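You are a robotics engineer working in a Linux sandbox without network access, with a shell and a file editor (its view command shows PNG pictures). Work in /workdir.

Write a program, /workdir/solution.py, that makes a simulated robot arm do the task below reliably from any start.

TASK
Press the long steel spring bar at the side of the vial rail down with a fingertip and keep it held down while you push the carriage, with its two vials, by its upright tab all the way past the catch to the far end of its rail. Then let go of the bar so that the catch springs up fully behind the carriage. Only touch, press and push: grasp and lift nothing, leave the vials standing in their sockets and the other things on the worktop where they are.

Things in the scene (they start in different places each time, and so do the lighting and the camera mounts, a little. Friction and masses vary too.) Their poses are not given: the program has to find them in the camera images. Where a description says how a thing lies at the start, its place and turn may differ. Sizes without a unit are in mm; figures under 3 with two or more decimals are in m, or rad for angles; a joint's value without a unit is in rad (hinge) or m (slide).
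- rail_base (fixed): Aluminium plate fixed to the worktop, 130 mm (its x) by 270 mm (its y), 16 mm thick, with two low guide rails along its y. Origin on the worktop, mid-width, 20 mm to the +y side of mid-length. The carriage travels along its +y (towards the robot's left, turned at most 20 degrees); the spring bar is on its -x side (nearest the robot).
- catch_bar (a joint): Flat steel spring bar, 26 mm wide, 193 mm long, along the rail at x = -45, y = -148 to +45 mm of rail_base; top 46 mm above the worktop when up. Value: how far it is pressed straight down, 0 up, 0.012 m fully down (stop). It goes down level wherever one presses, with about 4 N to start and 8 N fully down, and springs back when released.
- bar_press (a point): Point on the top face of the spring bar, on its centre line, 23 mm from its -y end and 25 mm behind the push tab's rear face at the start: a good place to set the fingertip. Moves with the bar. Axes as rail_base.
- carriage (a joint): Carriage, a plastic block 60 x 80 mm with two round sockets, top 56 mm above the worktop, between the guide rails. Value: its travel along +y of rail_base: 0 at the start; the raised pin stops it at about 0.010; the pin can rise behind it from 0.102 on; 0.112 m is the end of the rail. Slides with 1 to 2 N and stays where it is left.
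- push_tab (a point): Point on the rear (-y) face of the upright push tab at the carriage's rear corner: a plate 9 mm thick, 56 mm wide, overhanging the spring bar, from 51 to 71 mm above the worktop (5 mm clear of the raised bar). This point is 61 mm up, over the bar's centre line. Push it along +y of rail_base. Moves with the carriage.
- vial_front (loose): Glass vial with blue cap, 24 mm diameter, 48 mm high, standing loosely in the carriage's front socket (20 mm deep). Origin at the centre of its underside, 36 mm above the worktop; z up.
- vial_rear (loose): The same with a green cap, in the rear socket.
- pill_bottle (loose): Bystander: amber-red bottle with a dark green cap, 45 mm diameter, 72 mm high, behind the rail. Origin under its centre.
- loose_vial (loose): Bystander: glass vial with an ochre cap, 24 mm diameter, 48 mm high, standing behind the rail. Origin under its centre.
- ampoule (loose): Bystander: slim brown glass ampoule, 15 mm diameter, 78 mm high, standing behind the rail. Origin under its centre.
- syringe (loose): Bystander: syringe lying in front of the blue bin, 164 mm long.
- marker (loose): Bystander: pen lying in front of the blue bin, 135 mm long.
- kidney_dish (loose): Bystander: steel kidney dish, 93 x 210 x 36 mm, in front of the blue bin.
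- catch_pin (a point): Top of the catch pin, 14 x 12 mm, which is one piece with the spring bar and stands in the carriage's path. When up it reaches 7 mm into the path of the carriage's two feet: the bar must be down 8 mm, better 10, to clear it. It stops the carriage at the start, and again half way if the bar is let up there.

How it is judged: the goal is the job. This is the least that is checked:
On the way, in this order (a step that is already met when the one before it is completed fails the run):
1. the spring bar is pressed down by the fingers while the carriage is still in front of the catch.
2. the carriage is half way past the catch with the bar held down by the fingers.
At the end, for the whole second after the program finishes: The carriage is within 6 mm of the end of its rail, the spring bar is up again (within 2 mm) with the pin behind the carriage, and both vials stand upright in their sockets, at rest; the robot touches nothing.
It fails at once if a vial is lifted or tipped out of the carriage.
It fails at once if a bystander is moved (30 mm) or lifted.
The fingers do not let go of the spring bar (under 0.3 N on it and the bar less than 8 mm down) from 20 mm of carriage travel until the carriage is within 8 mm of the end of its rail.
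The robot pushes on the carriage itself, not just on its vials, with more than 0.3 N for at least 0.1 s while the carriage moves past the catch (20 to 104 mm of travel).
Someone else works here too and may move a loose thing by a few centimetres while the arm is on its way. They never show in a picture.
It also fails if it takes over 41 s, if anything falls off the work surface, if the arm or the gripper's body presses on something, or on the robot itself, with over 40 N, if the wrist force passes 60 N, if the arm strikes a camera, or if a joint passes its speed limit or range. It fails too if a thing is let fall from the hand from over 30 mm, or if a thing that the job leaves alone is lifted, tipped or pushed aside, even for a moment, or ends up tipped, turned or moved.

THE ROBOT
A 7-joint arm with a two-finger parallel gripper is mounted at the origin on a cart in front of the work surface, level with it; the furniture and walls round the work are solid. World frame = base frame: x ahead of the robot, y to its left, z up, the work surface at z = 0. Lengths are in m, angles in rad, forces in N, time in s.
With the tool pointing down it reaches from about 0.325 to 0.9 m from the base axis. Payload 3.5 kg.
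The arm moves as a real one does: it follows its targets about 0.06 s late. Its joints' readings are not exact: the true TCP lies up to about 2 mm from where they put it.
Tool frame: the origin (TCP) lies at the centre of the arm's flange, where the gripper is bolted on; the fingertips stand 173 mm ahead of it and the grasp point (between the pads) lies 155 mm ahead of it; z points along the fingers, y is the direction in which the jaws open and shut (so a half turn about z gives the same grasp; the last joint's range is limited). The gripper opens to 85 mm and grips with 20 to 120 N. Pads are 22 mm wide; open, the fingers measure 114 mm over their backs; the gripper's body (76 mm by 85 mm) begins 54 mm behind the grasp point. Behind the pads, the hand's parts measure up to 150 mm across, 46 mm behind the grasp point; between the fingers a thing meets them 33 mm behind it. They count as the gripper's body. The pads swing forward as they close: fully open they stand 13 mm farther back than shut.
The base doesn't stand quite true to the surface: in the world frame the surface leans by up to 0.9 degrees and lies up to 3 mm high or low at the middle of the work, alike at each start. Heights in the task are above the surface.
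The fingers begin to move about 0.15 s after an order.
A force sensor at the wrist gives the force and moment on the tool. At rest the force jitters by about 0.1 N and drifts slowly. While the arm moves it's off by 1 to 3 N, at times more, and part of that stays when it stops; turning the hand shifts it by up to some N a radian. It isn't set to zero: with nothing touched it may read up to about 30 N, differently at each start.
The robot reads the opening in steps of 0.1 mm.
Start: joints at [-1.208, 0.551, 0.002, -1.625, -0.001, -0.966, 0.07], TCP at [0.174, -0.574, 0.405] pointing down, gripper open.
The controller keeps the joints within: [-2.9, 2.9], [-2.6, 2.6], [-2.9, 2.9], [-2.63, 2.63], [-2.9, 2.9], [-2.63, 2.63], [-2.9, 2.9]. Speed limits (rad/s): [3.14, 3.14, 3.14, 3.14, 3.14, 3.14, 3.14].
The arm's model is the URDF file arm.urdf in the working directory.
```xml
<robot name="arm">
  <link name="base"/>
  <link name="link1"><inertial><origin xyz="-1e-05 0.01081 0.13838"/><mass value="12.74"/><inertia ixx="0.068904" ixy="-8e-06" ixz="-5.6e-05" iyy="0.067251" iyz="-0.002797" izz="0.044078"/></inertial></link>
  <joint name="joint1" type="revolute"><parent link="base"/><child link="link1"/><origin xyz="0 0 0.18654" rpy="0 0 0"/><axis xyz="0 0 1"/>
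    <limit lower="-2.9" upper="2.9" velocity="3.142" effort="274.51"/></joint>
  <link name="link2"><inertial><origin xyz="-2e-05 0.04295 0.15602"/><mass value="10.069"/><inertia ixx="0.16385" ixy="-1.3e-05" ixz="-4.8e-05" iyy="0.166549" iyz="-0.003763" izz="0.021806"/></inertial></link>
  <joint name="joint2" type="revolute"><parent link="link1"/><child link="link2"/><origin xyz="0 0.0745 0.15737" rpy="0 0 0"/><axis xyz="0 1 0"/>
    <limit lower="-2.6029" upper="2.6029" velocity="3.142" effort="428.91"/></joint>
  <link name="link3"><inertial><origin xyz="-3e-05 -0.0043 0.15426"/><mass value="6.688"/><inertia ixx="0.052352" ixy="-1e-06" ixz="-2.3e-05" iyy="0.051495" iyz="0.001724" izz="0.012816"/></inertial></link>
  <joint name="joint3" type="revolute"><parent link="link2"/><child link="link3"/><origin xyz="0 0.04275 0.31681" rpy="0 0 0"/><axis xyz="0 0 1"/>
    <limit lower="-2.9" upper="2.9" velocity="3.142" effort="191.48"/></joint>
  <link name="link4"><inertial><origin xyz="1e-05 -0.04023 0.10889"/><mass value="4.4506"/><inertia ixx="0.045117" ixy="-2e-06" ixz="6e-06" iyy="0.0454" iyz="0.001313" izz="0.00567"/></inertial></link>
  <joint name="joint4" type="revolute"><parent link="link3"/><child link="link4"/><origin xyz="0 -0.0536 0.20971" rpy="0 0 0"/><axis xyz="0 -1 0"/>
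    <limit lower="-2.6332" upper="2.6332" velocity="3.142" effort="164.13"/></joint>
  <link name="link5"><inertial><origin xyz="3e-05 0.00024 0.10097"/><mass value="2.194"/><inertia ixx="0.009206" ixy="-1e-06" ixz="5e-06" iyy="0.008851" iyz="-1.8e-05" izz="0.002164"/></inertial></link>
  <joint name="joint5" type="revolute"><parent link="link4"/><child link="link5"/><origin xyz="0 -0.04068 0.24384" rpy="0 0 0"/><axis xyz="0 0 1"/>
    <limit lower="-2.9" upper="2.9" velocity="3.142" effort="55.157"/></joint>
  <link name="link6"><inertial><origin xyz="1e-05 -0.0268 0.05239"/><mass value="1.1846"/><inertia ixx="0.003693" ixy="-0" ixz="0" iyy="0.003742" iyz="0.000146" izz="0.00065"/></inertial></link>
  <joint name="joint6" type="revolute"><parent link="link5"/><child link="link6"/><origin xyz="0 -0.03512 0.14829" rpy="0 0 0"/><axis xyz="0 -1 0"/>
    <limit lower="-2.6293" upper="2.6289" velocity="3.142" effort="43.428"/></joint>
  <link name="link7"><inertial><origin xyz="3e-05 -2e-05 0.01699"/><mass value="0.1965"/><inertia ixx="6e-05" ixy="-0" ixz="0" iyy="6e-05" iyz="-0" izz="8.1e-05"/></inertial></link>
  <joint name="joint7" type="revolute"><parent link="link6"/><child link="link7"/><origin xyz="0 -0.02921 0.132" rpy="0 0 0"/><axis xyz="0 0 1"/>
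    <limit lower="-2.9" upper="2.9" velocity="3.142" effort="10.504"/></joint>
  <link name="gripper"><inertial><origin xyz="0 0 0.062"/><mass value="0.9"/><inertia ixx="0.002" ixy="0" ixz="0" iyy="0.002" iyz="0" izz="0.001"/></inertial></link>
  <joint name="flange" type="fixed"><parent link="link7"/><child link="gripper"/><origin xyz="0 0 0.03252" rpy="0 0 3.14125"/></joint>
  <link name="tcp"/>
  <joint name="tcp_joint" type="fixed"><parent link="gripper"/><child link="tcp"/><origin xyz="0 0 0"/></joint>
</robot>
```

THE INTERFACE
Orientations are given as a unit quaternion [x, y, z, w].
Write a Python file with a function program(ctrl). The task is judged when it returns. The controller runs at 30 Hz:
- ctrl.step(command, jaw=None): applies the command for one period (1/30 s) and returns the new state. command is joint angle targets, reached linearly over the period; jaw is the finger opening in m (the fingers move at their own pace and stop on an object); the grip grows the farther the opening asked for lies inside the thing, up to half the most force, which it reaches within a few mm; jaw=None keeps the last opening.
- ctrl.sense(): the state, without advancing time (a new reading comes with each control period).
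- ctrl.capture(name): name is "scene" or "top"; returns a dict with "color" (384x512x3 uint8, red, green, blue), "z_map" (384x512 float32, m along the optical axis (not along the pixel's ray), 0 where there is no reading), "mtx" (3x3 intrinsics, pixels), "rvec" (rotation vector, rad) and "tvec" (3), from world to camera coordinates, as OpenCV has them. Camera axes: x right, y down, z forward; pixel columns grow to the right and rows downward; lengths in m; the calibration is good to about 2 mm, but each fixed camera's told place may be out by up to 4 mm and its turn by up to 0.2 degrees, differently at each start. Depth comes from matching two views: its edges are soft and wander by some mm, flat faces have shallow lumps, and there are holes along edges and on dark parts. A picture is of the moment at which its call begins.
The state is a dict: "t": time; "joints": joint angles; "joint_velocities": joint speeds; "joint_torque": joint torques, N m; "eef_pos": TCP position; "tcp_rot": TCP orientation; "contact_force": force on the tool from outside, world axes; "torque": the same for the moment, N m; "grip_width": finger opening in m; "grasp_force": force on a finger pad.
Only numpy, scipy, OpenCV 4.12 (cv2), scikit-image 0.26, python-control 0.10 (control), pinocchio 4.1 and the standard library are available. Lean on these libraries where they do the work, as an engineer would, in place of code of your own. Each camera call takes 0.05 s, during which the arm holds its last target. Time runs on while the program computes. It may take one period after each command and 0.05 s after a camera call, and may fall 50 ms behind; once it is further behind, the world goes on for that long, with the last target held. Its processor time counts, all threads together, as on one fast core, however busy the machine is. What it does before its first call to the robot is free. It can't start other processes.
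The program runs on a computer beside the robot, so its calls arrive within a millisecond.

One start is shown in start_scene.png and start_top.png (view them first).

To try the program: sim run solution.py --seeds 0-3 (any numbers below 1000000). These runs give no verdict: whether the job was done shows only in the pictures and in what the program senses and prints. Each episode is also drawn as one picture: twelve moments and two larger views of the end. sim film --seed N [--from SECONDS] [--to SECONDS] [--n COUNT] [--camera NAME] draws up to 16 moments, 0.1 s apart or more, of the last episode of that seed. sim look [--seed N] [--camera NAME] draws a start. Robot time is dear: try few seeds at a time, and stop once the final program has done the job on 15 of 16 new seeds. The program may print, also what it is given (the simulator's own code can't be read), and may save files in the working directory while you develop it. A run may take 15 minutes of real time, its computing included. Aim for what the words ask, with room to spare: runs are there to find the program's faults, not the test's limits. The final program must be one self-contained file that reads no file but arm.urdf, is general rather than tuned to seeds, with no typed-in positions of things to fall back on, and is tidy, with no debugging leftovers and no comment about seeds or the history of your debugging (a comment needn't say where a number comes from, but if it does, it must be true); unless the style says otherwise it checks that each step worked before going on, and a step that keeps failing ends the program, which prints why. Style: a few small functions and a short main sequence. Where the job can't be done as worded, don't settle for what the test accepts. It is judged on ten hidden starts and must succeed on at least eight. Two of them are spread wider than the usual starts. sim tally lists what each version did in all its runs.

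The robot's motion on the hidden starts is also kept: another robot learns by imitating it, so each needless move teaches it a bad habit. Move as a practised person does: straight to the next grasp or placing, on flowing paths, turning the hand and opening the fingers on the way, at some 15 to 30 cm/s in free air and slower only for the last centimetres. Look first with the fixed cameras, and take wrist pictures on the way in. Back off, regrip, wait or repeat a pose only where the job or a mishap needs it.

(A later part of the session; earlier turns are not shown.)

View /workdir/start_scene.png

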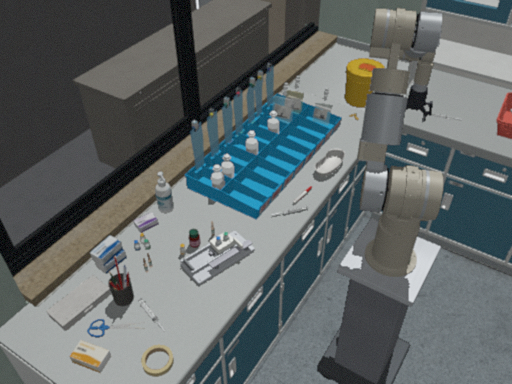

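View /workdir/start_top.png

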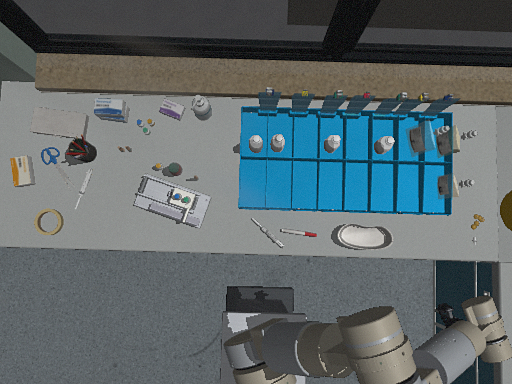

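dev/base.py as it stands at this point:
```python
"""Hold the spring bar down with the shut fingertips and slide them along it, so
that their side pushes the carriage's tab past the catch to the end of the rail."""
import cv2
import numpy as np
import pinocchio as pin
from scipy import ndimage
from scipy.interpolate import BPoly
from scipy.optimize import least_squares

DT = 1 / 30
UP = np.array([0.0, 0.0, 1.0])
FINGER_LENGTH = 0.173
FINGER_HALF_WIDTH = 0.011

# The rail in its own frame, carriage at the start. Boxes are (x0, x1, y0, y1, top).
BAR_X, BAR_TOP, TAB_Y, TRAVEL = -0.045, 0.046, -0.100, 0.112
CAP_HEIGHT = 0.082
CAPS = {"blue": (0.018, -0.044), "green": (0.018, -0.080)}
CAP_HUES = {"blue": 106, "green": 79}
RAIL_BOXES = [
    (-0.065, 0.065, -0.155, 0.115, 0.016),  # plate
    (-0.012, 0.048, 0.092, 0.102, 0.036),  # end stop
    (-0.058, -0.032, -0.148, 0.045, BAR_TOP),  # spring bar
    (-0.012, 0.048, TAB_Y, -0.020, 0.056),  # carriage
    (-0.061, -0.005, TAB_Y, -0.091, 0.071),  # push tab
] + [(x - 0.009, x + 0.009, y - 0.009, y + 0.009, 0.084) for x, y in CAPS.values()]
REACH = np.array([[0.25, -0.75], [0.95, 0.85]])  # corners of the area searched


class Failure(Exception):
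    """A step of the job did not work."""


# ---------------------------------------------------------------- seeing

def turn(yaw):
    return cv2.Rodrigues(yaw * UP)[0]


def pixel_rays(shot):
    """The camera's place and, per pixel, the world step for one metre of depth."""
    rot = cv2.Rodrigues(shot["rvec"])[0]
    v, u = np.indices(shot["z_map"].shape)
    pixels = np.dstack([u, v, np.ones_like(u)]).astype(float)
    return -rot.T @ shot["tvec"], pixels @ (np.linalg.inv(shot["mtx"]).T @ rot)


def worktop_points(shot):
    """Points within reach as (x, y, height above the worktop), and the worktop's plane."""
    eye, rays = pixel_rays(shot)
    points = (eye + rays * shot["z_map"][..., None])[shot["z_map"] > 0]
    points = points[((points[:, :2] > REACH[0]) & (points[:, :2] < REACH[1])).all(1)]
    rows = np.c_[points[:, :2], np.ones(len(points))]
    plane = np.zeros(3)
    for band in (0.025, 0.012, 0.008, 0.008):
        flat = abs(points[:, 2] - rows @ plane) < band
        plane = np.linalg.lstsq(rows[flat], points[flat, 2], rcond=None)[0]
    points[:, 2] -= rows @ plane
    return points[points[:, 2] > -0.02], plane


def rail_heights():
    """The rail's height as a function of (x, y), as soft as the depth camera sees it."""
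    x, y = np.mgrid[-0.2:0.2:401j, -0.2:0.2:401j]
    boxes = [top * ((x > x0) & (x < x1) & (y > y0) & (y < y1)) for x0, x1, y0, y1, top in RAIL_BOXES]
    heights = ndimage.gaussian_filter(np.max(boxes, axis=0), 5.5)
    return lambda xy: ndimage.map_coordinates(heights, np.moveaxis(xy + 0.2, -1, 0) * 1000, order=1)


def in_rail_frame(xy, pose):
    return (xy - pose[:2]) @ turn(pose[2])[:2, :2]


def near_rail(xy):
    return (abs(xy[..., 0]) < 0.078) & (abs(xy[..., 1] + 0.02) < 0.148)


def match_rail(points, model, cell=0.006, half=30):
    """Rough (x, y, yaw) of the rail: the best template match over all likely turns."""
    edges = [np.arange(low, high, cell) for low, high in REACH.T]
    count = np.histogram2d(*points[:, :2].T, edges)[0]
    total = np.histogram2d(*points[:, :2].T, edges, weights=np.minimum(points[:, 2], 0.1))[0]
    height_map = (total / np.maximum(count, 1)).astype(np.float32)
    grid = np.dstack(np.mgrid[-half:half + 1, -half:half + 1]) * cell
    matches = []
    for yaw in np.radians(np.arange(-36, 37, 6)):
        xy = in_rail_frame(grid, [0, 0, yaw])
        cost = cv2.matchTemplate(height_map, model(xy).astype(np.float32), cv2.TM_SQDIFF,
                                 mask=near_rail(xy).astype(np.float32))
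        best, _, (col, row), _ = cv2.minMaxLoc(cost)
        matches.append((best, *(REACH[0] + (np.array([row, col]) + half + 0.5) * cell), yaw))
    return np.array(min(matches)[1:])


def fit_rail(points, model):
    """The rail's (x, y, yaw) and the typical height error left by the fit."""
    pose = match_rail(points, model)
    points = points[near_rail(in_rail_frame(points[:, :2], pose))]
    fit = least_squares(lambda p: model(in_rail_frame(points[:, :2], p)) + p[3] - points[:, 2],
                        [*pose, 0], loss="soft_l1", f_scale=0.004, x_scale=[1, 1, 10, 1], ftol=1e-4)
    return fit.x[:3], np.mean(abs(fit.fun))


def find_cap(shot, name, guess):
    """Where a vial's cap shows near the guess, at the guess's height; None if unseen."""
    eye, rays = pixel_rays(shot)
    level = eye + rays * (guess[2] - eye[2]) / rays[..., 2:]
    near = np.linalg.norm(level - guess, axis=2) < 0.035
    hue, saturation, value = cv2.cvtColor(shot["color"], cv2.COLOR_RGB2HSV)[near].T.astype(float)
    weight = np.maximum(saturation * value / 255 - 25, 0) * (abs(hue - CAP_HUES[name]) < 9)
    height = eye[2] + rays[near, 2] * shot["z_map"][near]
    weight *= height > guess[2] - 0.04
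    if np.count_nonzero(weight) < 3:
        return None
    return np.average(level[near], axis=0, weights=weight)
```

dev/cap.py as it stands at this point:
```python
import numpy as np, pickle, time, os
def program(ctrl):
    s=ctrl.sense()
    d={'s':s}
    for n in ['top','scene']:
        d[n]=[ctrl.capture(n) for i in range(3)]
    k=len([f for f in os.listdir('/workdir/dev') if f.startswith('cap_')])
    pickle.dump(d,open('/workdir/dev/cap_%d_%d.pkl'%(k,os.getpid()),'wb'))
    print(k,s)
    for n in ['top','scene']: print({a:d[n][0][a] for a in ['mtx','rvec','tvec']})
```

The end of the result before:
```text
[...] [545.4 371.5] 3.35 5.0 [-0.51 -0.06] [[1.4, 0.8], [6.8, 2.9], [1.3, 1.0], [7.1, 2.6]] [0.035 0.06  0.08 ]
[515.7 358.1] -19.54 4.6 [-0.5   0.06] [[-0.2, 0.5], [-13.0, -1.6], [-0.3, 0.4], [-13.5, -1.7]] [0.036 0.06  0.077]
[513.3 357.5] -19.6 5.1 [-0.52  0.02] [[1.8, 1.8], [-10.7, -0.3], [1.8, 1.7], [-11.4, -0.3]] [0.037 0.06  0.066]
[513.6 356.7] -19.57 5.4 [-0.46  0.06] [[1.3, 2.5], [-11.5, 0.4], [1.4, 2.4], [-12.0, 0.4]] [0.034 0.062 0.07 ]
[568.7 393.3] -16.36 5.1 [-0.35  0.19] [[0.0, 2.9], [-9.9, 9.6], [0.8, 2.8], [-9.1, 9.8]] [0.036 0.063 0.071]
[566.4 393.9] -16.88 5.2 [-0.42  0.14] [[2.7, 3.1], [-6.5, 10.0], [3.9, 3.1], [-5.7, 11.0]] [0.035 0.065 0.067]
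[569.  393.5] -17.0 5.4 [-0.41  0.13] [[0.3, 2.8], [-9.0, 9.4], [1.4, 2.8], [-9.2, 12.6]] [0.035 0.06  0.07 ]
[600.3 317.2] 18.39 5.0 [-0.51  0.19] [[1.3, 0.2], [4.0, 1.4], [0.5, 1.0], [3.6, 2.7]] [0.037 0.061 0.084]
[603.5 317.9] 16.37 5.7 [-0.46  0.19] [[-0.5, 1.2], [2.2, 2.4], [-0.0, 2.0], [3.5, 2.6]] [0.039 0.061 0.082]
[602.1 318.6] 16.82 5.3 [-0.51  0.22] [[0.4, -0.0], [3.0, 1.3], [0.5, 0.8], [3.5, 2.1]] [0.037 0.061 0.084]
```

```bash
cd /workdir; python3 - <<'E'
s=open('dev/base.py').read()
s=s.replace('"blue": (0.018, -0.044), "green": (0.018, -0.080)','"blue": (0.018, -0.042), "green": (0.018, -0.078)')
s+='''

def find_caps(shot, origin, axes, travel):
    """Both caps' places in the picture, less where the rail's pose and the travel put them."""
    guesses = {name: origin + axes @ [x, y + travel, CAP_HEIGHT] for name, (x, y) in CAPS.items()}
    found = {name: find_cap(shot, name, guess) for name, guess in guesses.items()}
    return [place - guesses[name] for name, place in found.items() if place is not None]


def locate_rail(ctrl, model):
    tops = [ctrl.capture("top") for _ in range(3)]
    scene = ctrl.capture("scene")
    clouds, planes = zip(*map(worktop_points, tops))
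    pose, misfit = fit_rail(np.vstack(clouds), model)
    plane=np.mean(planes,0)
    origin, axes = np.r_[pose[:2], 0], turn(pose[2])
    a=np.mean(find_caps(tops[0],origin,axes,0),0);b=np.mean(find_caps(scene,origin,axes,0),0)
    print(pose,misfit,a,b,plane,plane@[*pose[:2],1])
    return origin+0.6*a+0.4*b,axes


class Arm:
    """Moves the shut fingertips, and feels the force on them."""

    def __init__(self, ctrl):
        self.ctrl = ctrl
        self.model = pin.buildModelFromUrdf("arm.urdf")
        self.data = self.model.createData()
        self.frame = self.model.getFrameId("tcp")
        self.state = ctrl.sense()
        self.joints = np.array(self.state["joints"])
        pose = self.flange(self.joints)
        self.rotation = pose.rotation.copy()
        self.target = pose.act(FINGER_LENGTH * UP)
        self.log=[]

    def flange(self, joints):
        pin.framesForwardKinematics(self.model, self.data, joints)
        return self.data.oMf[self.frame]

    @property
    def tip(self):
        return self.flange(np.array(self.state["joints"])).act(FINGER_LENGTH * UP)

    @property
    def force(self):
        return np.array(self.state["contact_force"])

    def step(self, target, rotation=None):
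        """Send the fingertips to the target during one control period."""
        self.target = target
        self.rotation = self.rotation if rotation is None else rotation
        goal = pin.SE3(self.rotation, target - FINGER_LENGTH * self.rotation[:, 2])
        moving = [0, 1, 3, 4, 5, 6]  # joint 3 stays put, which keeps the elbow up
        for _ in range(3):
            error = pin.log6(self.flange(self.joints).actInv(goal)).vector
            jacobian = pin.computeFrameJacobian(self.model, self.data, self.joints, self.frame)
            self.joints[moving] += np.linalg.solve(jacobian[:, moving], error)
        self.state = self.ctrl.step(self.joints.copy(), jaw=0.0)
        self.log.append(np.r_[self.state['t'],target,self.tip,self.force,self.state['torque'],self.joints,self.state['grip_width']])


def timed_path(controls, end_speed=0.0, top_speed=0.28, accel=0.5):
    """One point per period along a Bezier curve, from rest to the end speed."""
    curve = BPoly(np.array(controls)[:, None], [0, 1])
    u = np.linspace(0, 1, 400)
    lengths = np.linalg.norm(np.diff(curve(u), axis=0), axis=1)
    done = np.r_[0, np.cumsum(lengths)]
    speed = np.sqrt(np.minimum(2 * accel * done, end_speed**2 + 2 * accel * (done[-1] - done)))
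    speed = np.minimum(speed, top_speed)
    times = np.r_[0, np.cumsum(2 * lengths / (speed[1:] + speed[:-1]))]
    return curve(np.interp(np.linspace(0, times[-1], round(times[-1] / DT) + 1)[1:], times, u))


def approach(arm, goal, axes):
    start, start_rotation = arm.target, arm.rotation
    above = np.r_[goal[:2], start[2]]
    middle = (start + above) / 2
    middle[:2] *= max(1, 0.48 / np.linalg.norm(middle[:2]))
    rotation = np.c_[-axes[:, 1], -axes[:, 0], -axes[:, 2]]
    swing = pin.log3(start_rotation.T @ rotation)
    path = timed_path([start, middle, above, above, goal], 0.025,accel=.4)
    for share, point in zip(np.linspace(0, 1, len(path)), path):
        share=min(1,share/.85)
        arm.step(point, start_rotation @ pin.exp3(swing * share**2 * (3 - 2 * share)))
'''
open('dev/base.py','w').write(s)
open('dev/probe.py','w').write(s+'''
import os
def program(ctrl):
    model=rail_heights()
    arm=Arm(ctrl)
    o,ax=locate_rail(ctrl,model)
    approach(arm,o+ax@[BAR_X,-.128,BAR_TOP+.025],ax)
    n=len(arm.log)
    for i in range(8): arm.step(arm.target-UP*.025*DT)
    f0=arm.force
    while arm.force[2]-f0[2]<13 and arm.target[2]>.02:
        arm.step(arm.target-UP*(.025 if arm.target[2]>.041 else .008)*DT)
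    for i in range(5): arm.step(arm.target)
    for i in range(5): arm.step(arm.target+UP*.0004)
    s=0
    while s<.145 and (arm.force-f0)@ax[:,1]>-16:
        v=.06 if s<.112 else .012
        s+=v*DT;arm.step(arm.target+ax[:,1]*v*DT)
    for i in range(5): arm.step(arm.target)
    for i in range(8): arm.step(arm.target-ax[:,1]*.0005)
    for i in range(25): arm.step(arm.target+UP*.001)
    for i in range(15): arm.step(arm.target+UP*.004)
    for i in range(5): arm.step(arm.target)
    print(find_caps(ctrl.capture('scene'),o,ax,TRAVEL))
    np.savez('/workdir/dev/log_%d.npz'%(o[0]*1e4),log=arm.log,n=n,o=o,ax=ax,f0=f0)
''')
E
cat > dev/plot.py <<'E'
import numpy as np,sys
np.set_printoptions(linewidth=200,suppress=True,precision=1)
d=np.load(sys.argv[1]);L=d['log'];o=d['o'];ax=d['ax'];n=int(d['n'])
print('q range',L[:,13:20].min(0),L[:,13:20].max(0),'minr',np.hypot(L[:,1],L[:,2]).min().round(3))
for r in L[n-25::int(sys.argv[2])]: print('%.2f'%r[0],(r[1:4]-o)@ax*1e3,(r[4:7]-o)@ax*1e3,(r[7:10]-d['f0'])@ax,'%.1f'%(r[-1]*1e3))
E
sim run dev/probe.py --seeds 1; ls dev pics; python3 dev/plot.py dev/log_*.npz 1
```

```text
seed 1: ran (14.22 s, 0.23 s of it while the program computed)
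  peaks (forces smoothed over 0.04 s; joint_speed as a share of its limit): {'wrist_N': 18.78, 'joint_speed': 0.2}
  printed:
    [0.60189622 0.31764814 0.30055683] 0.005377390650002236 [ 7.27121900e-04 -7.36113868e-04  7.63278329e-17] [3.02006035e-03 1.52787755e-03 1.17961196e-16] [-0.00863387  0.00347684  0.00415559] 6.33121858994402e-05
    [array([ 0.00062451, -0.00102597,  0.        ]), array([ 1.41999054e-03, -7.79571827e-05,  1.38777878e-17])]
seed 1 drawn, picture: /workdir/pics/film_5_1.png
1 run
dev:
base.py
cap.py
cap_0_926.pkl
cap_1_921.pkl
cap_2_924.pkl
cap_3_923.pkl
fit.py
log_6035.npz
plot.py
probe.py
t1.py
v.png
view.py

pics:
film_5_1.png
look_1.png
q range [-1.2  0.3  0.  -2.  -0.  -1.   0.1] [ 0.6  0.9  0.  -1.6  0.  -0.6  1.8] minr 0.452
3.73 [ -75.8 -162.8  195.2] [ -85.  -170.7  202.3] [ 0.7  0.4 -0.8] 0.0
3.77 [ -70.3 -156.7  190.8] [ -79.2 -164.2  198.9] [ 1.1  0.6 -0.5] 0.0
3.80 [ -65.2 -151.   185.6] [ -73.7 -157.9  195. ] [ 1.2 -0.6  0.5] 0.0
3.83 [ -60.5 -145.7  179.5] [ -68.4 -151.8  190.3] [-0.2  0.5 -0.4] 0.0
3.87 [ -56.5 -141.2  172.4] [ -63.1 -146.   184.9] [-0.4  0.6 -1. ] 0.0
3.90 [ -53.1 -137.4  164.7] [ -58.3 -140.7  178.5] [-0.8  1.1 -0.4] 0.0
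3.93 [ -50.6 -134.5  156.5] [ -54.3 -136.   171.1] [-1.5  1.5 -2.9] 0.0
3.97 [ -48.8 -132.4  148.4] [ -51.2 -132.1  162.9] [ 0.   1.7 -3.1] 0.0
4.00 [ -47.5 -131.   140.6] [ -49.3 -129.2  154. ] [ 0.3  1.5 -1.6] 0.0
4.03 [ -46.7 -129.9  133. ] [ -48.2 -127.3  145.2] [ 0.3  2.5 -2. ] 0.0
4.07 [ -46.1 -129.3  125.8] [ -47.4 -126.3  136.9] [ 0.9  1.6 -0.7] 0.0
4.10 [ -45.7 -128.8  119.1] [ -46.8 -125.8  129.2] [-0.3  0.5 -1.1] 0.0
4.13 [ -45.4 -128.5  112.7] [ -46.6 -125.6  122. ] [ 0.4  0.4 -0.6] 0.0
4.17 [ -45.3 -128.3  106.8] [ -46.4 -125.4  115.4] [-0.2  0.2 -0.9] 0.0
4.20 [ -45.2 -128.2  101.4] [ -46.3 -125.2  109.2] [-0.5 -0.5 -0.9] 0.0
4.23 [ -45.1 -128.1   96.3] [ -46.2 -125.2  103.5] [ 0.2 -0.7 -1.7] 0.0
4.27 [ -45.  -128.1   91.8] [ -46.1 -125.2   98.2] [ 0.8 -0.8 -0.6] 0.0
4.30 [ -45.  -128.    87.6] [ -46.  -125.3   93.4] [ 0.9 -0.2 -1. ] 0.0
4.33 [ -45.  -128.    83.9] [ -45.9 -125.3   89.1] [-0.6 -0.5  0. ] 0.0
4.37 [ -45.  -128.    80.7] [ -45.7 -125.4   85.2] [ 0.6 -0.7  0.8] 0.0
4.40 [ -45.  -128.    77.9] [ -45.5 -125.4   81.8] [-0.2  0.4  0.3] 0.0
4.43 [ -45.  -128.    75.5] [ -45.4 -125.3   78.8] [-0.2 -0.4 -0.4] 0.0
4.47 [ -45.  -128.    73.6] [ -45.3 -125.4   76.3] [ 0.1  0.1 -1. ] 0.0
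4.50 [ -45.  -128.    72.1] [ -45.2 -125.6   74.1] [ 0.2  0.3 -0.2] 0.0
4.53 [ -45. -128.   71.] [ -45.2 -125.8   72.5] [ 0.3 -0.1 -0.8] 0.0
4.57 [ -45.  -128.    70.2] [ -45.1 -126.1   71.2] [ 0.4 -0.2 -0.8] 0.0
4.60 [ -45.  -128.    69.3] [ -45.  -126.5   70.4] [ 0.2 -0.4 -0.3] 0.0
4.63 [ -45.  -128.    68.5] [ -44.9 -126.8   69.9] [ 0.5 -0.3 -0.5] 0.0
4.67 [ -45.  -128.    67.7] [ -44.6 -127.1   69.5] [-0.1 -0.5 -0.5] 0.0
4.70 [ -45.  -128.    66.8] [ -44.4 -127.3   69. ] [ 0.  -0.6 -0.6] 0.0
4.73 [ -45. -128.   66.] [ -44.3 -127.4   68.3] [ 0.2 -0.1  0.1] 0.0
4.77 [ -45.  -128.    65.2] [ -44.3 -127.5   67.5] [ 0.1 -0.2 -0.2] 0.0
4.80 [ -45.  -128.    64.3] [ -44.4 -127.6   66.6] [0. 0. 0.] 0.0
4.83 [ -45.  -128.    63.5] [ -44.5 -127.6   65.6] [ 0.   0.  -0.1] 0.0
4.87 [ -45.  -128.    62.7] [ -44.6 -127.7   64.6] [ 0.2 -0.1 -0.2] 0.0
4.90 [ -45.  -128.    61.8] [ -44.7 -127.7   63.6] [-0.2 -0.1 -0.2] 0.0
4.93 [ -45. -128.   61.] [ -44.8 -127.8   62.6] [-0.5 -0.2 -0.4] 0.0
4.97 [ -45.  -128.    60.2] [ -44.8 -127.8   61.7] [-0.5 -0.8 -0.3] 0.0
5.00 [ -45.  -128.    59.3] [ -44.9 -127.9   60.8] [-0.6 -0.5 -0. ] 0.0
5.03 [ -45.  -128.    58.5] [ -44.9 -127.9   59.9] [-0.4 -0.3 -0.1] 0.0
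5.07 [ -45.  -128.    57.7] [ -44.9 -127.9   59. ] [-0.5 -0.2 -0.3] 0.0
5.10 [ -45.  -128.    56.8] [ -44.9 -127.9   58.2] [ 0.   0.2 -0.5] 0.0
5.13 [ -45. -128.   56.] [ -44.9 -127.9   57.3] [ 0.4 -0.1 -0.1] 0.0
5.17 [ -45.  -128.    55.2] [ -44.9 -128.    56.5] [-0.2 -0.1 -0.1] 0.0
5.20 [ -45.  -128.    54.3] [ -44.9 -128.    55.6] [-0.2  0.1 -0.1] 0.0
5.23 [ -45.  -128.    53.5] [ -44.9 -128.    54.8] [ 0.4  0.6 -0.5] 0.0
5.27 [ -45.  -128.    52.7] [ -44.9 -128.    53.9] [ 0.2  0.2 -0.8] 0.0
5.30 [ -45.  -128.    51.8] [ -45.  -128.    53.1] [-0.3 -0.3 -0.2] 0.0
5.33 [ -45. -128.   51.] [ -45.  -128.    52.3] [-0.5  0.  -0.3] 0.0
5.37 [ -45.  -128.    50.2] [ -45.  -128.    51.4] [-0.3 -0.2 -0.3] 0.0
5.40 [ -45.  -128.    49.3] [ -45.  -128.    50.6] [-0.4 -0.4 -0.6] 0.0
5.43 [ -45.  -128.    48.5] [ -45.  -128.    49.8] [-0.  -0.3 -0.7] 0.0
5.47 [ -45.  -128.    47.7] [ -45.  -128.    48.9] [-0.3 -0.1 -0.2] 0.0
5.50 [ -45.  -128.    46.8] [ -45.  -128.    48.1] [-0.4 -0.4 -0.3] 0.0
5.53 [ -45. -128.   46.] [ -45.  -128.    47.2] [ 0.2 -0.2 -0. ] 0.0
5.57 [ -45.  -128.    45.2] [ -45.  -128.    46.4] [ 0.9 -0.1  0. ] 0.0
5.60 [ -45.  -128.    44.3] [ -45.  -128.    45.6] [-0.1  0.4 -0.6] 0.0
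5.63 [ -45.  -128.    43.5] [ -45.  -128.    44.7] [ 0.1  0.3 -0.3] 0.0
5.67 [ -45.  -128.    42.7] [ -45.  -128.    43.9] [-0.4 -0.3  2.6] -0.0
5.70 [ -45.  -128.    41.8] [ -45.  -128.    43.3] [-1.2  0.3  2.6] 0.0
5.73 [ -45. -128.   41.] [ -45.  -128.    42.6] [-1.2  1.   3.3] 0.0
5.77 [ -45.  -128.    40.2] [ -45.  -128.    41.8] [-1.3  0.5  3.6] 0.0
5.80 [ -45.  -128.    39.9] [ -45. -128.   41.] [-1.   0.4  3.7] 0.0
5.83 [ -45.  -128.    39.6] [ -45.  -128.    40.2] [-0.8  0.4  3.8] 0.0
5.87 [ -45.  -128.    39.4] [ -45.  -128.    39.6] [-0.6  0.4  3.9] 0.0
5.90 [ -45.  -128.    39.1] [ -45.  -128.    39.4] [-1.1  0.7  4. ] 0.0
5.93 [ -45.  -128.    38.8] [ -45.  -128.    39.3] [-1.3  0.6  4.2] 0.0
5.97 [ -45.  -128.    38.6] [ -45.  -128.    39.2] [-1.8  0.7  4.4] 0.0
6.00 [ -45.  -128.    38.3] [ -45. -128.   39.] [-2.1  0.4  4.6] 0.0
6.03 [ -45. -128.   38.] [ -45.  -128.    38.7] [-1.7  0.4  4.8] 0.0
6.07 [ -45.  -128.    37.8] [ -45.  -128.    38.5] [-1.5  0.4  4.9] 0.0
6.10 [ -45.  -128.    37.5] [ -45.  -128.    38.2] [-1.6  0.8  4.8] 0.0
6.13 [ -45.  -128.    37.2] [ -45.  -128.    37.9] [-1.3  0.8  4.7] 0.0
6.17 [ -45. -128.   37.] [ -45.  -128.    37.6] [-1.6  0.6  4.8] 0.0
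6.20 [ -45.  -128.    36.7] [ -45.  -128.    37.3] [-1.7  1.1  5.1] 0.0
6.23 [ -45.  -128.    36.4] [ -45.  -128.    37.1] [-1.7  1.1  5. ] 0.0
6.27 [ -45.  -128.    36.2] [ -45.  -128.    36.8] [-1.8  0.9  5.3] 0.0
6.30 [ -45.  -128.    35.9] [ -45.  -128.    36.5] [-1.7  0.8  5. ] 0.0
6.33 [ -45.  -128.    35.6] [ -45.  -128.    36.3] [-2.   1.1  5.1] 0.0
6.37 [ -45.  -128.    35.4] [ -45. -128.   36.] [-2.1  0.9  5.1] 0.0
6.40 [ -45.  -128.    35.1] [ -45.  -128.    35.8] [-1.9  1.2  5.7] 0.0
6.43 [ -45.  -128.    34.8] [ -45.  -128.    35.5] [-1.6  1.2  5.7] 0.0
6.47 [ -45.  -128.    34.6] [ -45.  -128.    35.3] [-1.9  0.9  5.4] 0.0
6.50 [ -45.  -128.    34.3] [ -45. -128.   35.] [-1.8  0.6  5.6] 0.0
6.53 [ -45. -128.   34.] [ -45.  -128.    34.7] [-1.8  0.9  5.8] 0.0
6.57 [ -45.  -128.    33.8] [ -45.  -128.    34.5] [-1.8  1.1  5.9] 0.0
6.60 [ -45.  -128.    33.5] [ -45.1 -128.    34.2] [-1.7  1.   5.8] 0.0
6.63 [ -45.  -128.    33.2] [ -45.1 -128.    34. ] [-1.7  0.8  6.1] 0.0
6.67 [ -45. -128.   33.] [ -45.1 -128.    33.7] [-2.   0.8  6.5] 0.0
6.70 [ -45.  -128.    32.7] [ -45.1 -128.    33.4] [-2.4  0.6  6.5] 0.0
6.73 [ -45.  -128.    32.4] [ -45.1 -128.    33.2] [-2.2  0.6  6.7] 0.0
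6.77 [ -45.  -128.    32.2] [ -45.1 -128.    32.9] [-2.   0.8  6.7] 0.0
6.80 [ -45.  -128.    31.9] [ -45.1 -128.    32.7] [-2.   1.2  6.2] 0.0
6.83 [ -45.  -128.    31.6] [ -45.1 -128.    32.4] [-2.   1.1  6.2] 0.0
6.87 [ -45.  -128.    31.4] [ -45.1 -128.    32.1] [-1.6  1.2  6.7] 0.0
6.90 [ -45.  -128.    31.1] [ -45.1 -128.    31.9] [-2.   1.   6.7] 0.0
6.93 [ -45.  -128.    30.8] [ -45.1 -128.    31.7] [-2.6  1.6 10.7] 0.0
6.97 [ -45.  -128.    30.6] [ -45.  -128.    31.7] [-2.8  1.7 11.6] 0.0
7.00 [ -45.  -128.    30.3] [ -45.  -128.    31.6] [-3.2  1.4 13.3] 0.0
7.03 [ -45.  -128.    30.3] [ -45.  -128.    31.6] [-3.4  1.6 15.7] 0.0
7.07 [ -45.  -128.    30.3] [ -45.  -128.1   31.5] [-3.6  2.1 16.4] 0.0
7.10 [ -45.  -128.    30.3] [ -45.  -128.    31.5] [-3.7  1.8 16.1] 0.0
7.13 [ -45.  -128.    30.3] [ -45.  -128.    31.5] [-3.7  1.6 16.2] 0.0
7.17 [ -45.  -128.    30.3] [ -45.  -128.    31.5] [-3.7  1.8 16.2] 0.0
7.20 [ -45.  -128.    30.7] [ -45.  -128.1   31.5] [-3.8  1.9 16.3] 0.0
7.23 [ -45.  -128.    31.1] [ -45.  -128.    31.5] [-3.7  1.6 16.1] 0.0
7.27 [ -45.  -128.    31.5] [ -45.  -128.    31.6] [-3.6  1.4 15.4] 0.0
7.30 [ -45.  -128.    31.9] [ -45.  -128.    31.6] [-3.6  1.4 13. ] 0.0
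7.33 [ -45.  -128.    32.3] [ -45.  -128.    31.7] [-3.   1.4 10. ] 0.0
7.37 [ -45.  -126.    32.3] [ -45.1 -128.    31.9] [-2.6  0.9  7.2] 0.0
7.40 [ -45.  -124.    32.3] [ -45.1 -128.    32. ] [-2.3  0.4  6.8] 0.0
7.43 [ -45.  -122.    32.3] [ -45.1 -127.9   32.1] [-2.  -3.2  6.9] 0.0
7.47 [ -45.  -120.    32.3] [ -45.1 -127.6   32.3] [-1.7 -8.   7.2] 0.0
7.50 [ -45.  -118.    32.3] [ -44.9 -126.5   32.5] [-1.5 -7.3  7.3] 0.0
7.53 [ -45.  -116.    32.3] [ -44.6 -124.8   32.7] [-0.9 -7.6  6.5] 0.0
7.57 [ -45.  -114.    32.3] [ -44.5 -122.6   32.7] [-0.9 -7.2  6.3] -0.0
7.60 [ -45.  -112.    32.3] [ -44.5 -120.4   32.6] [-0.  -6.8  6.2] -0.0
7.63 [ -45.  -110.    32.3] [ -44.5 -118.3   32.6] [-0.3 -6.9  6.4] -0.0
7.67 [ -45.  -108.    32.3] [ -44.6 -116.6   32.7] [-0.2 -9.5  5.7] -0.0
7.70 [ -45.  -106.    32.3] [ -44.6 -114.9   32.7] [ 0.  -8.8  6.1] -0.0
7.73 [ -45.  -104.    32.3] [ -44.6 -113.1   32.7] [-0.1 -9.3  7.3] -0.0
7.77 [ -45.  -102.    32.3] [ -44.6 -111.1   32.7] [ 0.1 -9.4  7.4] -0.0
7.80 [ -45.  -100.    32.3] [ -44.7 -109.    32.7] [-0.6 -8.7  7.1] -0.0
7.83 [-45.  -98.   32.3] [ -44.7 -107.    32.7] [-0.8 -7.6  7. ] -0.0
7.87 [-45.  -96.   32.3] [ -44.7 -105.    32.8] [-0.7 -8.2  6. ] -0.0
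7.90 [-45.  -94.   32.3] [ -44.7 -103.    32.8] [-0.4 -8.6  5.8] -0.0
7.93 [-45.  -92.   32.3] [ -44.8 -101.    32.8] [-0.5 -9.2  5.8] -0.0
7.97 [-45.  -90.   32.3] [-44.8 -99.   32.8] [ 0.4 -8.5  5.6] -0.0
8.00 [-45.  -88.   32.3] [-44.8 -97.   32.9] [-0.6 -8.1  5.8] -0.0
8.03 [-45.  -86.   32.3] [-44.8 -95.   32.9] [-0.7 -7.7  5.3] -0.0
8.07 [-45.  -84.   32.3] [-44.9 -93.   32.9] [-1.1 -7.   5.6] -0.0
8.10 [-45.  -82.   32.3] [-44.9 -91.   32.9] [-1.1 -8.1  6.3] -0.0
8.13 [-45.  -80.   32.3] [-44.9 -89.1  32.9] [-0.3 -8.5  6. ] -0.0
8.17 [-45.  -78.   32.3] [-45.  -87.1  32.9] [-0.5 -9.   6.1] -0.0
8.20 [-45.  -76.   32.3] [-45.  -85.1  32.9] [-0.4 -7.6  5.8] 0.0
8.23 [-45.  -74.   32.3] [-45.  -83.1  32.9] [-1.1 -7.9  5.9] 0.0
8.27 [-45.  -72.   32.3] [-45.  -81.1  32.9] [-1.6 -8.4  6.6] 0.0
8.30 [-45.  -70.   32.3] [-45.1 -79.1  32.9] [-1.7 -7.7  7.7] 0.0
8.33 [-45.  -68.   32.3] [-45.1 -77.1  32.9] [-1.7 -8.7  7.2] 0.0
8.37 [-45.  -66.   32.3] [-45.1 -75.1  32.9] [-1.9 -8.5  7.8] 0.0
8.40 [-45.  -64.   32.3] [-45.1 -73.1  32.9] [-0.9 -8.8  7.7] 0.0
8.43 [-45.  -62.   32.3] [-45.1 -71.1  32.9] [-1.2 -8.4  7.3] 0.0
8.47 [-45.  -60.   32.3] [-45.1 -69.1  32.9] [-1.2 -8.6  6.8] 0.0
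8.50 [-45.  -58.   32.3] [-45.1 -67.2  32.9] [-1.2 -8.7  7. ] 0.0
8.53 [-45.  -56.   32.3] [-45.1 -65.2  32.9] [-1.8 -8.3  7.2] 0.0
8.57 [-45.  -54.   32.3] [-45.1 -63.2  32.9] [-1.4 -8.4  6.9] 0.0
8.60 [-45.  -52.   32.3] [-45.1 -61.2  32.9] [-1.5 -7.6  6.8] 0.0
8.63 [-45.  -50.   32.3] [-45.1 -59.2  32.9] [-1.4 -8.1  7.4] 0.0
8.67 [-45.  -48.   32.3] [-45.1 -57.2  32.9] [-1.8 -8.2  6.9] 0.0
8.70 [-45.  -46.   32.3] [-45.1 -55.2  32.9] [-1.3 -8.8  6.8] 0.0
8.73 [-45.  -44.   32.3] [-45.1 -53.2  32.9] [-0.9 -9.   6.9] 0.0
8.77 [-45.  -42.   32.3] [-45.1 -51.2  32.9] [-0.9 -8.8  7.3] 0.0
8.80 [-45.  -40.   32.3] [-45.1 -49.2  32.9] [-1.2 -9.   7.3] 0.0
8.83 [-45.  -38.   32.3] [-45.1 -47.2  32.9] [-1.2 -9.2  7.5] 0.0
8.87 [-45.  -36.   32.3] [-45.  -45.2  32.9] [-1.9 -9.1  7.5] 0.0
8.90 [-45.  -34.   32.3] [-45.  -43.2  32.9] [-2.  -9.   6.6] 0.0
8.93 [-45.  -32.   32.3] [-45.  -41.2  32.9] [-1.9 -8.3  6.6] 0.0
8.97 [-45.  -30.   32.3] [-45.  -39.2  32.9] [-1.7 -9.   7.1] 0.0
9.00 [-45.  -28.   32.3] [-45.  -37.2  32.9] [-1.5 -8.9  7. ] 0.0
9.03 [-45.  -26.   32.3] [-45.  -35.2  32.9] [-1.4 -9.2  6.9] 0.0
9.07 [-45.  -24.   32.3] [-45.  -33.2  32.9] [-1.1 -8.8  7.3] 0.0
9.10 [-45.  -22.   32.3] [-45.  -31.2  32.9] [-1.5 -9.3  7.3] 0.0
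9.13 [-45.  -20.   32.3] [-45.  -29.3  32.9] [-1.6 -8.6  8. ] 0.0
9.17 [-45.  -18.   32.3] [-45.  -27.3  32.9] [-1.4 -8.9  7.5] 0.0
9.20 [-45.  -16.   32.3] [-45.  -25.3  32.9] [-0.7 -8.7  8.3] 0.0
9.23 [-45.  -15.6  32.3] [-45.  -23.3  32.8] [-0.8 -8.8  8.1] 0.0
9.27 [-45.  -15.2  32.3] [-45.  -21.3  32.8] [-1.1 -7.6  7.6] 0.0
9.30 [-45.  -14.8  32.3] [-44.9 -20.   32.8] [-0.7 -7.3  7.6] 0.0
9.33 [-45.  -14.4  32.3] [-44.9 -19.8  32.8] [-1.2 -7.5  7.1] 0.0
9.37 [-45.  -14.   32.3] [-44.9 -19.8  32.8] [-1.5 -6.3  8.1] 0.0
9.40 [-45.  -13.6  32.3] [-44.9 -19.8  32.8] [-1.2 -7.3  7.2] 0.0
9.43 [-45.  -13.2  32.3] [-44.9 -19.7  32.8] [-0.7 -8.8  7.1] -0.0
9.47 [-45.  -12.8  32.3] [-44.9 -19.4  32.8] [-1.  -8.3  7.1] 0.0
9.50 [-45.  -12.4  32.3] [-44.9 -19.2  32.8] [-0.9 -9.   7.2] 0.0
9.53 [-45.  -12.   32.3] [-44.9 -18.8  32.8] [-1.2 -8.7  7.3] 0.0
9.57 [-45.  -11.6  32.3] [-44.9 -18.5  32.8] [-0.8 -8.8  7.7] 0.0
9.60 [-45.  -11.2  32.3] [-44.9 -18.1  32.8] [-1.  -8.5  7.7] 0.0
9.63 [-45.  -10.8  32.3] [-44.9 -17.7  32.8] [-1.2 -8.8  7.5] 0.0
9.67 [-45.  -10.4  32.3] [-44.9 -17.3  32.8] [-0.8 -9.1  7.6] 0.0
9.70 [-45.  -10.   32.3] [-44.9 -16.9  32.8] [-0.8 -9.1  7.9] 0.0
9.73 [-45.   -9.6  32.3] [-44.9 -16.5  32.8] [-0.9 -9.1  7.9] 0.0
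9.77 [-45.   -9.2  32.3] [-44.9 -16.2  32.8] [-1.1 -9.   8.1] 0.0
9.80 [-45.   -8.8  32.3] [-44.9 -15.8  32.9] [-1.4 -9.3  8.4] 0.0
9.83 [-45.   -8.4  32.3] [-45.  -15.4  32.9] [-1.2 -9.2  8. ] 0.0
9.87 [-45.   -8.   32.3] [-45.  -15.   32.9] [-1.1 -9.3  7.9] 0.0
9.90 [-45.   -7.6  32.3] [-45.  -14.6  32.9] [-1.5 -9.3  7.7] 0.0
9.93 [-45.   -7.2  32.3] [-45.  -14.2  32.9] [-1.2 -9.1  7.7] 0.0
9.97 [-45.   -6.8  32.3] [-45.  -13.8  32.9] [-1.6 -9.3  7.4] 0.0
10.00 [-45.   -6.4  32.3] [-45.  -13.4  32.9] [-1.2 -9.3  7.6] 0.0
10.03 [-45.   -6.   32.3] [-45.  -13.1  32.9] [-1.3 -9.6  7.8] 0.0
10.07 [-45.   -5.6  32.3] [-45.  -12.7  32.9] [-1.  -9.4  7.9] 0.0
10.10 [-45.   -5.2  32.3] [-45.  -12.3  32.9] [-0.9 -9.6  7.9] 0.0
10.13 [-45.   -4.8  32.3] [-45.  -11.9  32.9] [-1.1 -9.7  8.1] 0.0
10.17 [-45.   -4.4  32.3] [-45.  -11.5  32.9] [-1.3 -9.5  8.6] 0.0
10.20 [-45.   -4.   32.3] [-45.  -11.1  32.9] [-1.  -9.6  8.5] 0.0
10.23 [-45.   -3.6  32.3] [-45.  -10.7  32.9] [-1.1 -9.9  8.6] 0.0
10.27 [-45.   -3.2  32.3] [-45.  -10.4  32.9] [ -0.9 -10.1   8.4] 0.0
10.30 [-45.   -2.8  32.3] [-45.  -10.   32.9] [ -0.8 -10.3   8.2] 0.0
10.33 [-45.   -2.4  32.3] [-45.   -9.6  32.9] [ -1.  -10.1   8.1] 0.0
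10.37 [-45.   -2.   32.3] [-45.   -9.2  32.9] [-1.2 -9.9  8.3] 0.0
10.40 [-45.   -1.6  32.3] [-45.   -8.8  32.9] [-1.  -9.7  8. ] 0.0
10.43 [-45.   -1.2  32.3] [-45.   -8.5  32.9] [-1.2 -9.7  8.6] 0.0
10.47 [-45.   -0.8  32.3] [-45.   -8.1  32.9] [-1.1 -9.9  8.2] 0.0
10.50 [-45.   -0.4  32.3] [-45.   -7.7  32.9] [-0.8 -9.8  8.3] 0.0
10.53 [-45.   -0.   32.3] [-45.   -7.3  32.9] [-1.1 -9.9  8. ] 0.0
10.57 [-45.    0.4  32.3] [-45.   -6.9  32.9] [-1.1 -9.6  7.9] 0.0
10.60 [-45.    0.8  32.3] [-45.   -6.6  32.9] [-0.6 -9.9  8.1] 0.0
10.63 [-45.    1.2  32.3] [-45.   -6.2  32.9] [-1.  -9.9  7.8] 0.0
10.67 [-45.    1.6  32.3] [-45.   -5.8  32.9] [ -1.3 -10.2   8.2] 0.0
10.70 [-45.    2.   32.3] [-45.   -5.8  32.9] [ -0.8 -11.8   8. ] 0.0
10.73 [-45.    2.4  32.3] [-45.   -5.8  32.9] [ -1.1 -11.8   7.6] 0.0
10.77 [-45.    2.8  32.3] [-45.   -5.8  32.9] [ -0.9 -12.7   7.4] 0.0
10.80 [-45.    3.2  32.3] [-45.   -5.8  32.9] [ -0.8 -13.6   7.4] 0.0
10.83 [-45.    3.6  32.3] [-45.   -5.8  33. ] [ -0.7 -14.2   7.2] 0.0
10.87 [-45.    4.   32.3] [-45.   -5.8  33. ] [ -0.7 -14.9   7.2] 0.0
10.90 [-45.    4.4  32.3] [-45.   -5.7  33. ] [ -0.3 -15.8   7.2] 0.0
10.93 [-45.    4.8  32.3] [-45.   -5.7  33. ] [ -0.4 -16.6   7. ] 0.0
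10.97 [-45.    4.8  32.3] [-45.   -5.7  33. ] [ -0.3 -17.2   7. ] 0.0
11.00 [-45.    4.8  32.3] [-45.   -5.7  33. ] [ -0.3 -17.9   6.9] 0.0
11.03 [-45.    4.8  32.3] [-45.   -5.7  33. ] [ -0.3 -17.4   7.1] 0.0
11.07 [-45.    4.8  32.3] [-45.   -5.8  33. ] [ -0.4 -16.9   7.1] 0.0
11.10 [-45.    4.8  32.3] [-45.   -5.8  33. ] [ -0.4 -17.    7.2] 0.0
11.13 [-45.    4.3  32.3] [-45.   -5.7  33. ] [ -0.3 -17.2   7.1] 0.0
11.17 [-45.    3.8  32.3] [-45.   -5.7  33. ] [ -0.2 -17.3   6.9] 0.0
11.20 [-45.    3.3  32.3] [-45.   -5.7  33. ] [ -0.4 -16.7   7.2] 0.0
11.23 [-45.    2.8  32.3] [-45.   -5.8  33. ] [ -0.9 -15.6   7.5] 0.0
11.27 [-45.    2.3  32.3] [-45.   -5.8  33. ] [ -1.3 -13.9   7.8] 0.0
11.30 [-45.    1.8  32.3] [-45.   -5.8  32.9] [ -1.9 -12.4   8.4] 0.0
11.33 [-45.    1.3  32.3] [-45.   -5.8  32.9] [ -1.9 -11.    8.9] 0.0
11.37 [-45.    0.8  32.3] [-45.   -5.8  32.9] [-1.8 -9.6  9.7] 0.0
11.40 [-45.    0.8  33.3] [-45.   -5.9  32.9] [-1.9 -8.2 10.3] 0.0
11.43 [-45.    0.8  34.3] [-45.   -5.8  32.9] [-1.8 -7.8  7. ] 0.0
11.47 [-45.    0.8  35.3] [-45.   -5.8  33.1] [ 0.  -8.7  3.1] 0.0
11.50 [-45.    0.8  36.3] [-44.9  -5.8  33.8] [-0.1 -9.   2.7] -0.0
11.53 [-45.    0.8  37.3] [-44.9  -5.8  34.9] [-0.2 -9.3  3.2] -0.0
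11.57 [-45.    0.8  38.3] [-44.9  -5.8  36.1] [-0.4 -8.9  3. ] -0.0
11.60 [-45.    0.8  39.3] [-44.9  -5.8  37.1] [-0.3 -8.4  2. ] -0.0
11.63 [-45.    0.8  40.3] [-44.9  -5.8  38.1] [ 0.  -8.5  1.8] -0.0
11.67 [-45.    0.8  41.3] [-44.9  -5.8  39. ] [ 0.  -8.8  1.4] -0.0
11.70 [-45.    0.8  42.3] [-44.9  -5.8  40. ] [ 0.7 -8.5 -0.3] -0.0
11.73 [-45.    0.8  43.3] [-44.9  -5.7  40.9] [ 1.5 -9.1 -0.6] -0.0
11.77 [-45.    0.8  44.3] [-44.9  -5.7  41.8] [ 1.9 -8.3 -0.7] -0.0
11.80 [-45.    0.8  45.3] [-44.9  -5.7  42.7] [ 1.9 -7.8 -1.3] -0.0
11.83 [-45.    0.8  46.3] [-44.9  -5.7  43.7] [ 1.8 -8.4 -1.5] -0.0
11.87 [-45.    0.8  47.3] [-44.9  -5.7  44.6] [ 1.7 -8.4 -2.5] -0.0
11.90 [-45.    0.8  48.3] [-45.   -5.6  45.4] [ 2.5 -8.3 -7.6] -0.0
11.93 [-45.    0.8  49.3] [-45.2  -5.6  46. ] [ 3.2 -9.  -7.9] -0.0
11.97 [-45.    0.8  50.3] [-45.4  -5.6  46.6] [ 3.3 -9.4 -8.3] -0.0
12.00 [-45.    0.8  51.3] [-45.7  -5.6  47.6] [ 2.8 -9.2 -8.6] -0.0
12.03 [-45.    0.8  52.3] [-45.9  -5.6  48.5] [ 2.6 -9.1 -8.4] -0.0
12.07 [-45.    0.8  53.3] [-46.1  -5.6  49.5] [ 2.2 -8.6 -8.7] -0.0
12.10 [-45.    0.8  54.3] [-46.2  -5.6  50.4] [ 2.4 -8.  -8.9] -0.0
12.13 [-45.    0.8  55.3] [-46.3  -5.6  51.4] [ 1.5 -8.1 -8.5] -0.0
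12.17 [-45.    0.8  56.3] [-46.4  -5.6  52.4] [ 1.5 -7.9 -8.6] -0.0
12.20 [-45.    0.8  57.3] [-46.5  -5.6  53.4] [ 1.3 -7.8 -8. ] -0.0
12.23 [-45.    0.8  61.3] [-46.5  -5.6  54.3] [ 1.4 -7.2 -7.9] -0.0
12.27 [-45.    0.8  65.3] [-46.9  -5.6  55.7] [ 2.8 -7.3 -9.3] -0.0
12.30 [-45.    0.8  69.3] [-47.5  -5.6  58.2] [ 2.5 -7.8 -8.4] -0.0
12.33 [-45.    0.8  73.3] [-48.   -5.6  62.2] [ 1.1 -8.7 -8.5] -0.0
12.37 [-45.    0.8  77.3] [-47.8  -5.4  67. ] [-0.6 -8.  -7.2] 0.0
12.40 [-45.    0.8  81.3] [-46.9  -3.9  72. ] [-0.3 -0.9  0.6] 0.0
12.43 [-45.    0.8  85.3] [-45.6  -2.3  77. ] [ 0.8 -1.1  0.4] 0.0
12.47 [-45.    0.8  89.3] [-45.4  -1.   81.6] [-0.6  1.5  0.4] 0.0
12.50 [-45.    0.8  93.3] [-45.2  -0.6  86. ] [-0.9  0.6  1.1] 0.0
12.53 [-45.    0.8  97.3] [-45.1  -0.7  90.4] [-0.5 -0.2  0.4] 0.0
12.57 [-45.    0.8 101.3] [-45.   -0.9  94.7] [ 0.3 -0.3  0.3] 0.0
12.60 [-45.    0.8 105.3] [-45.   -0.8  98.9] [0.  0.5 0.2] 0.0
12.63 [-45.    0.8 109.3] [-45.   -0.6 102.9] [-0.2 -0.1  0.5] 0.0
12.67 [-45.    0.8 113.3] [-45.1  -0.4 107. ] [ 0.2 -0.4  0.9] 0.0
12.70 [-45.    0.8 117.3] [-45.1  -0.1 111. ] [-0.7 -0.1  1.3] 0.0
12.73 [-45.    0.8 117.3] [-45.    0.  115.1] [-1.2 -0.9  1. ] 0.0
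12.77 [-45.    0.8 117.3] [-44.2   0.3 118.7] [-1.8 -0.9  1.8] 0.0
12.80 [-45.    0.8 117.3] [-42.8   0.6 120.9] [ 0.6 -0.4  1.9] 0.0
12.83 [-45.    0.8 117.3] [-42.7   0.9 120.8] [1.  0.1 1.2] 0.0
12.87 [-45.    0.8 117.3] [-43.8   0.9 119.3] [ 0.3 -0.4 -1. ] 0.0
```

View /workdir/pics/film_5_1.png

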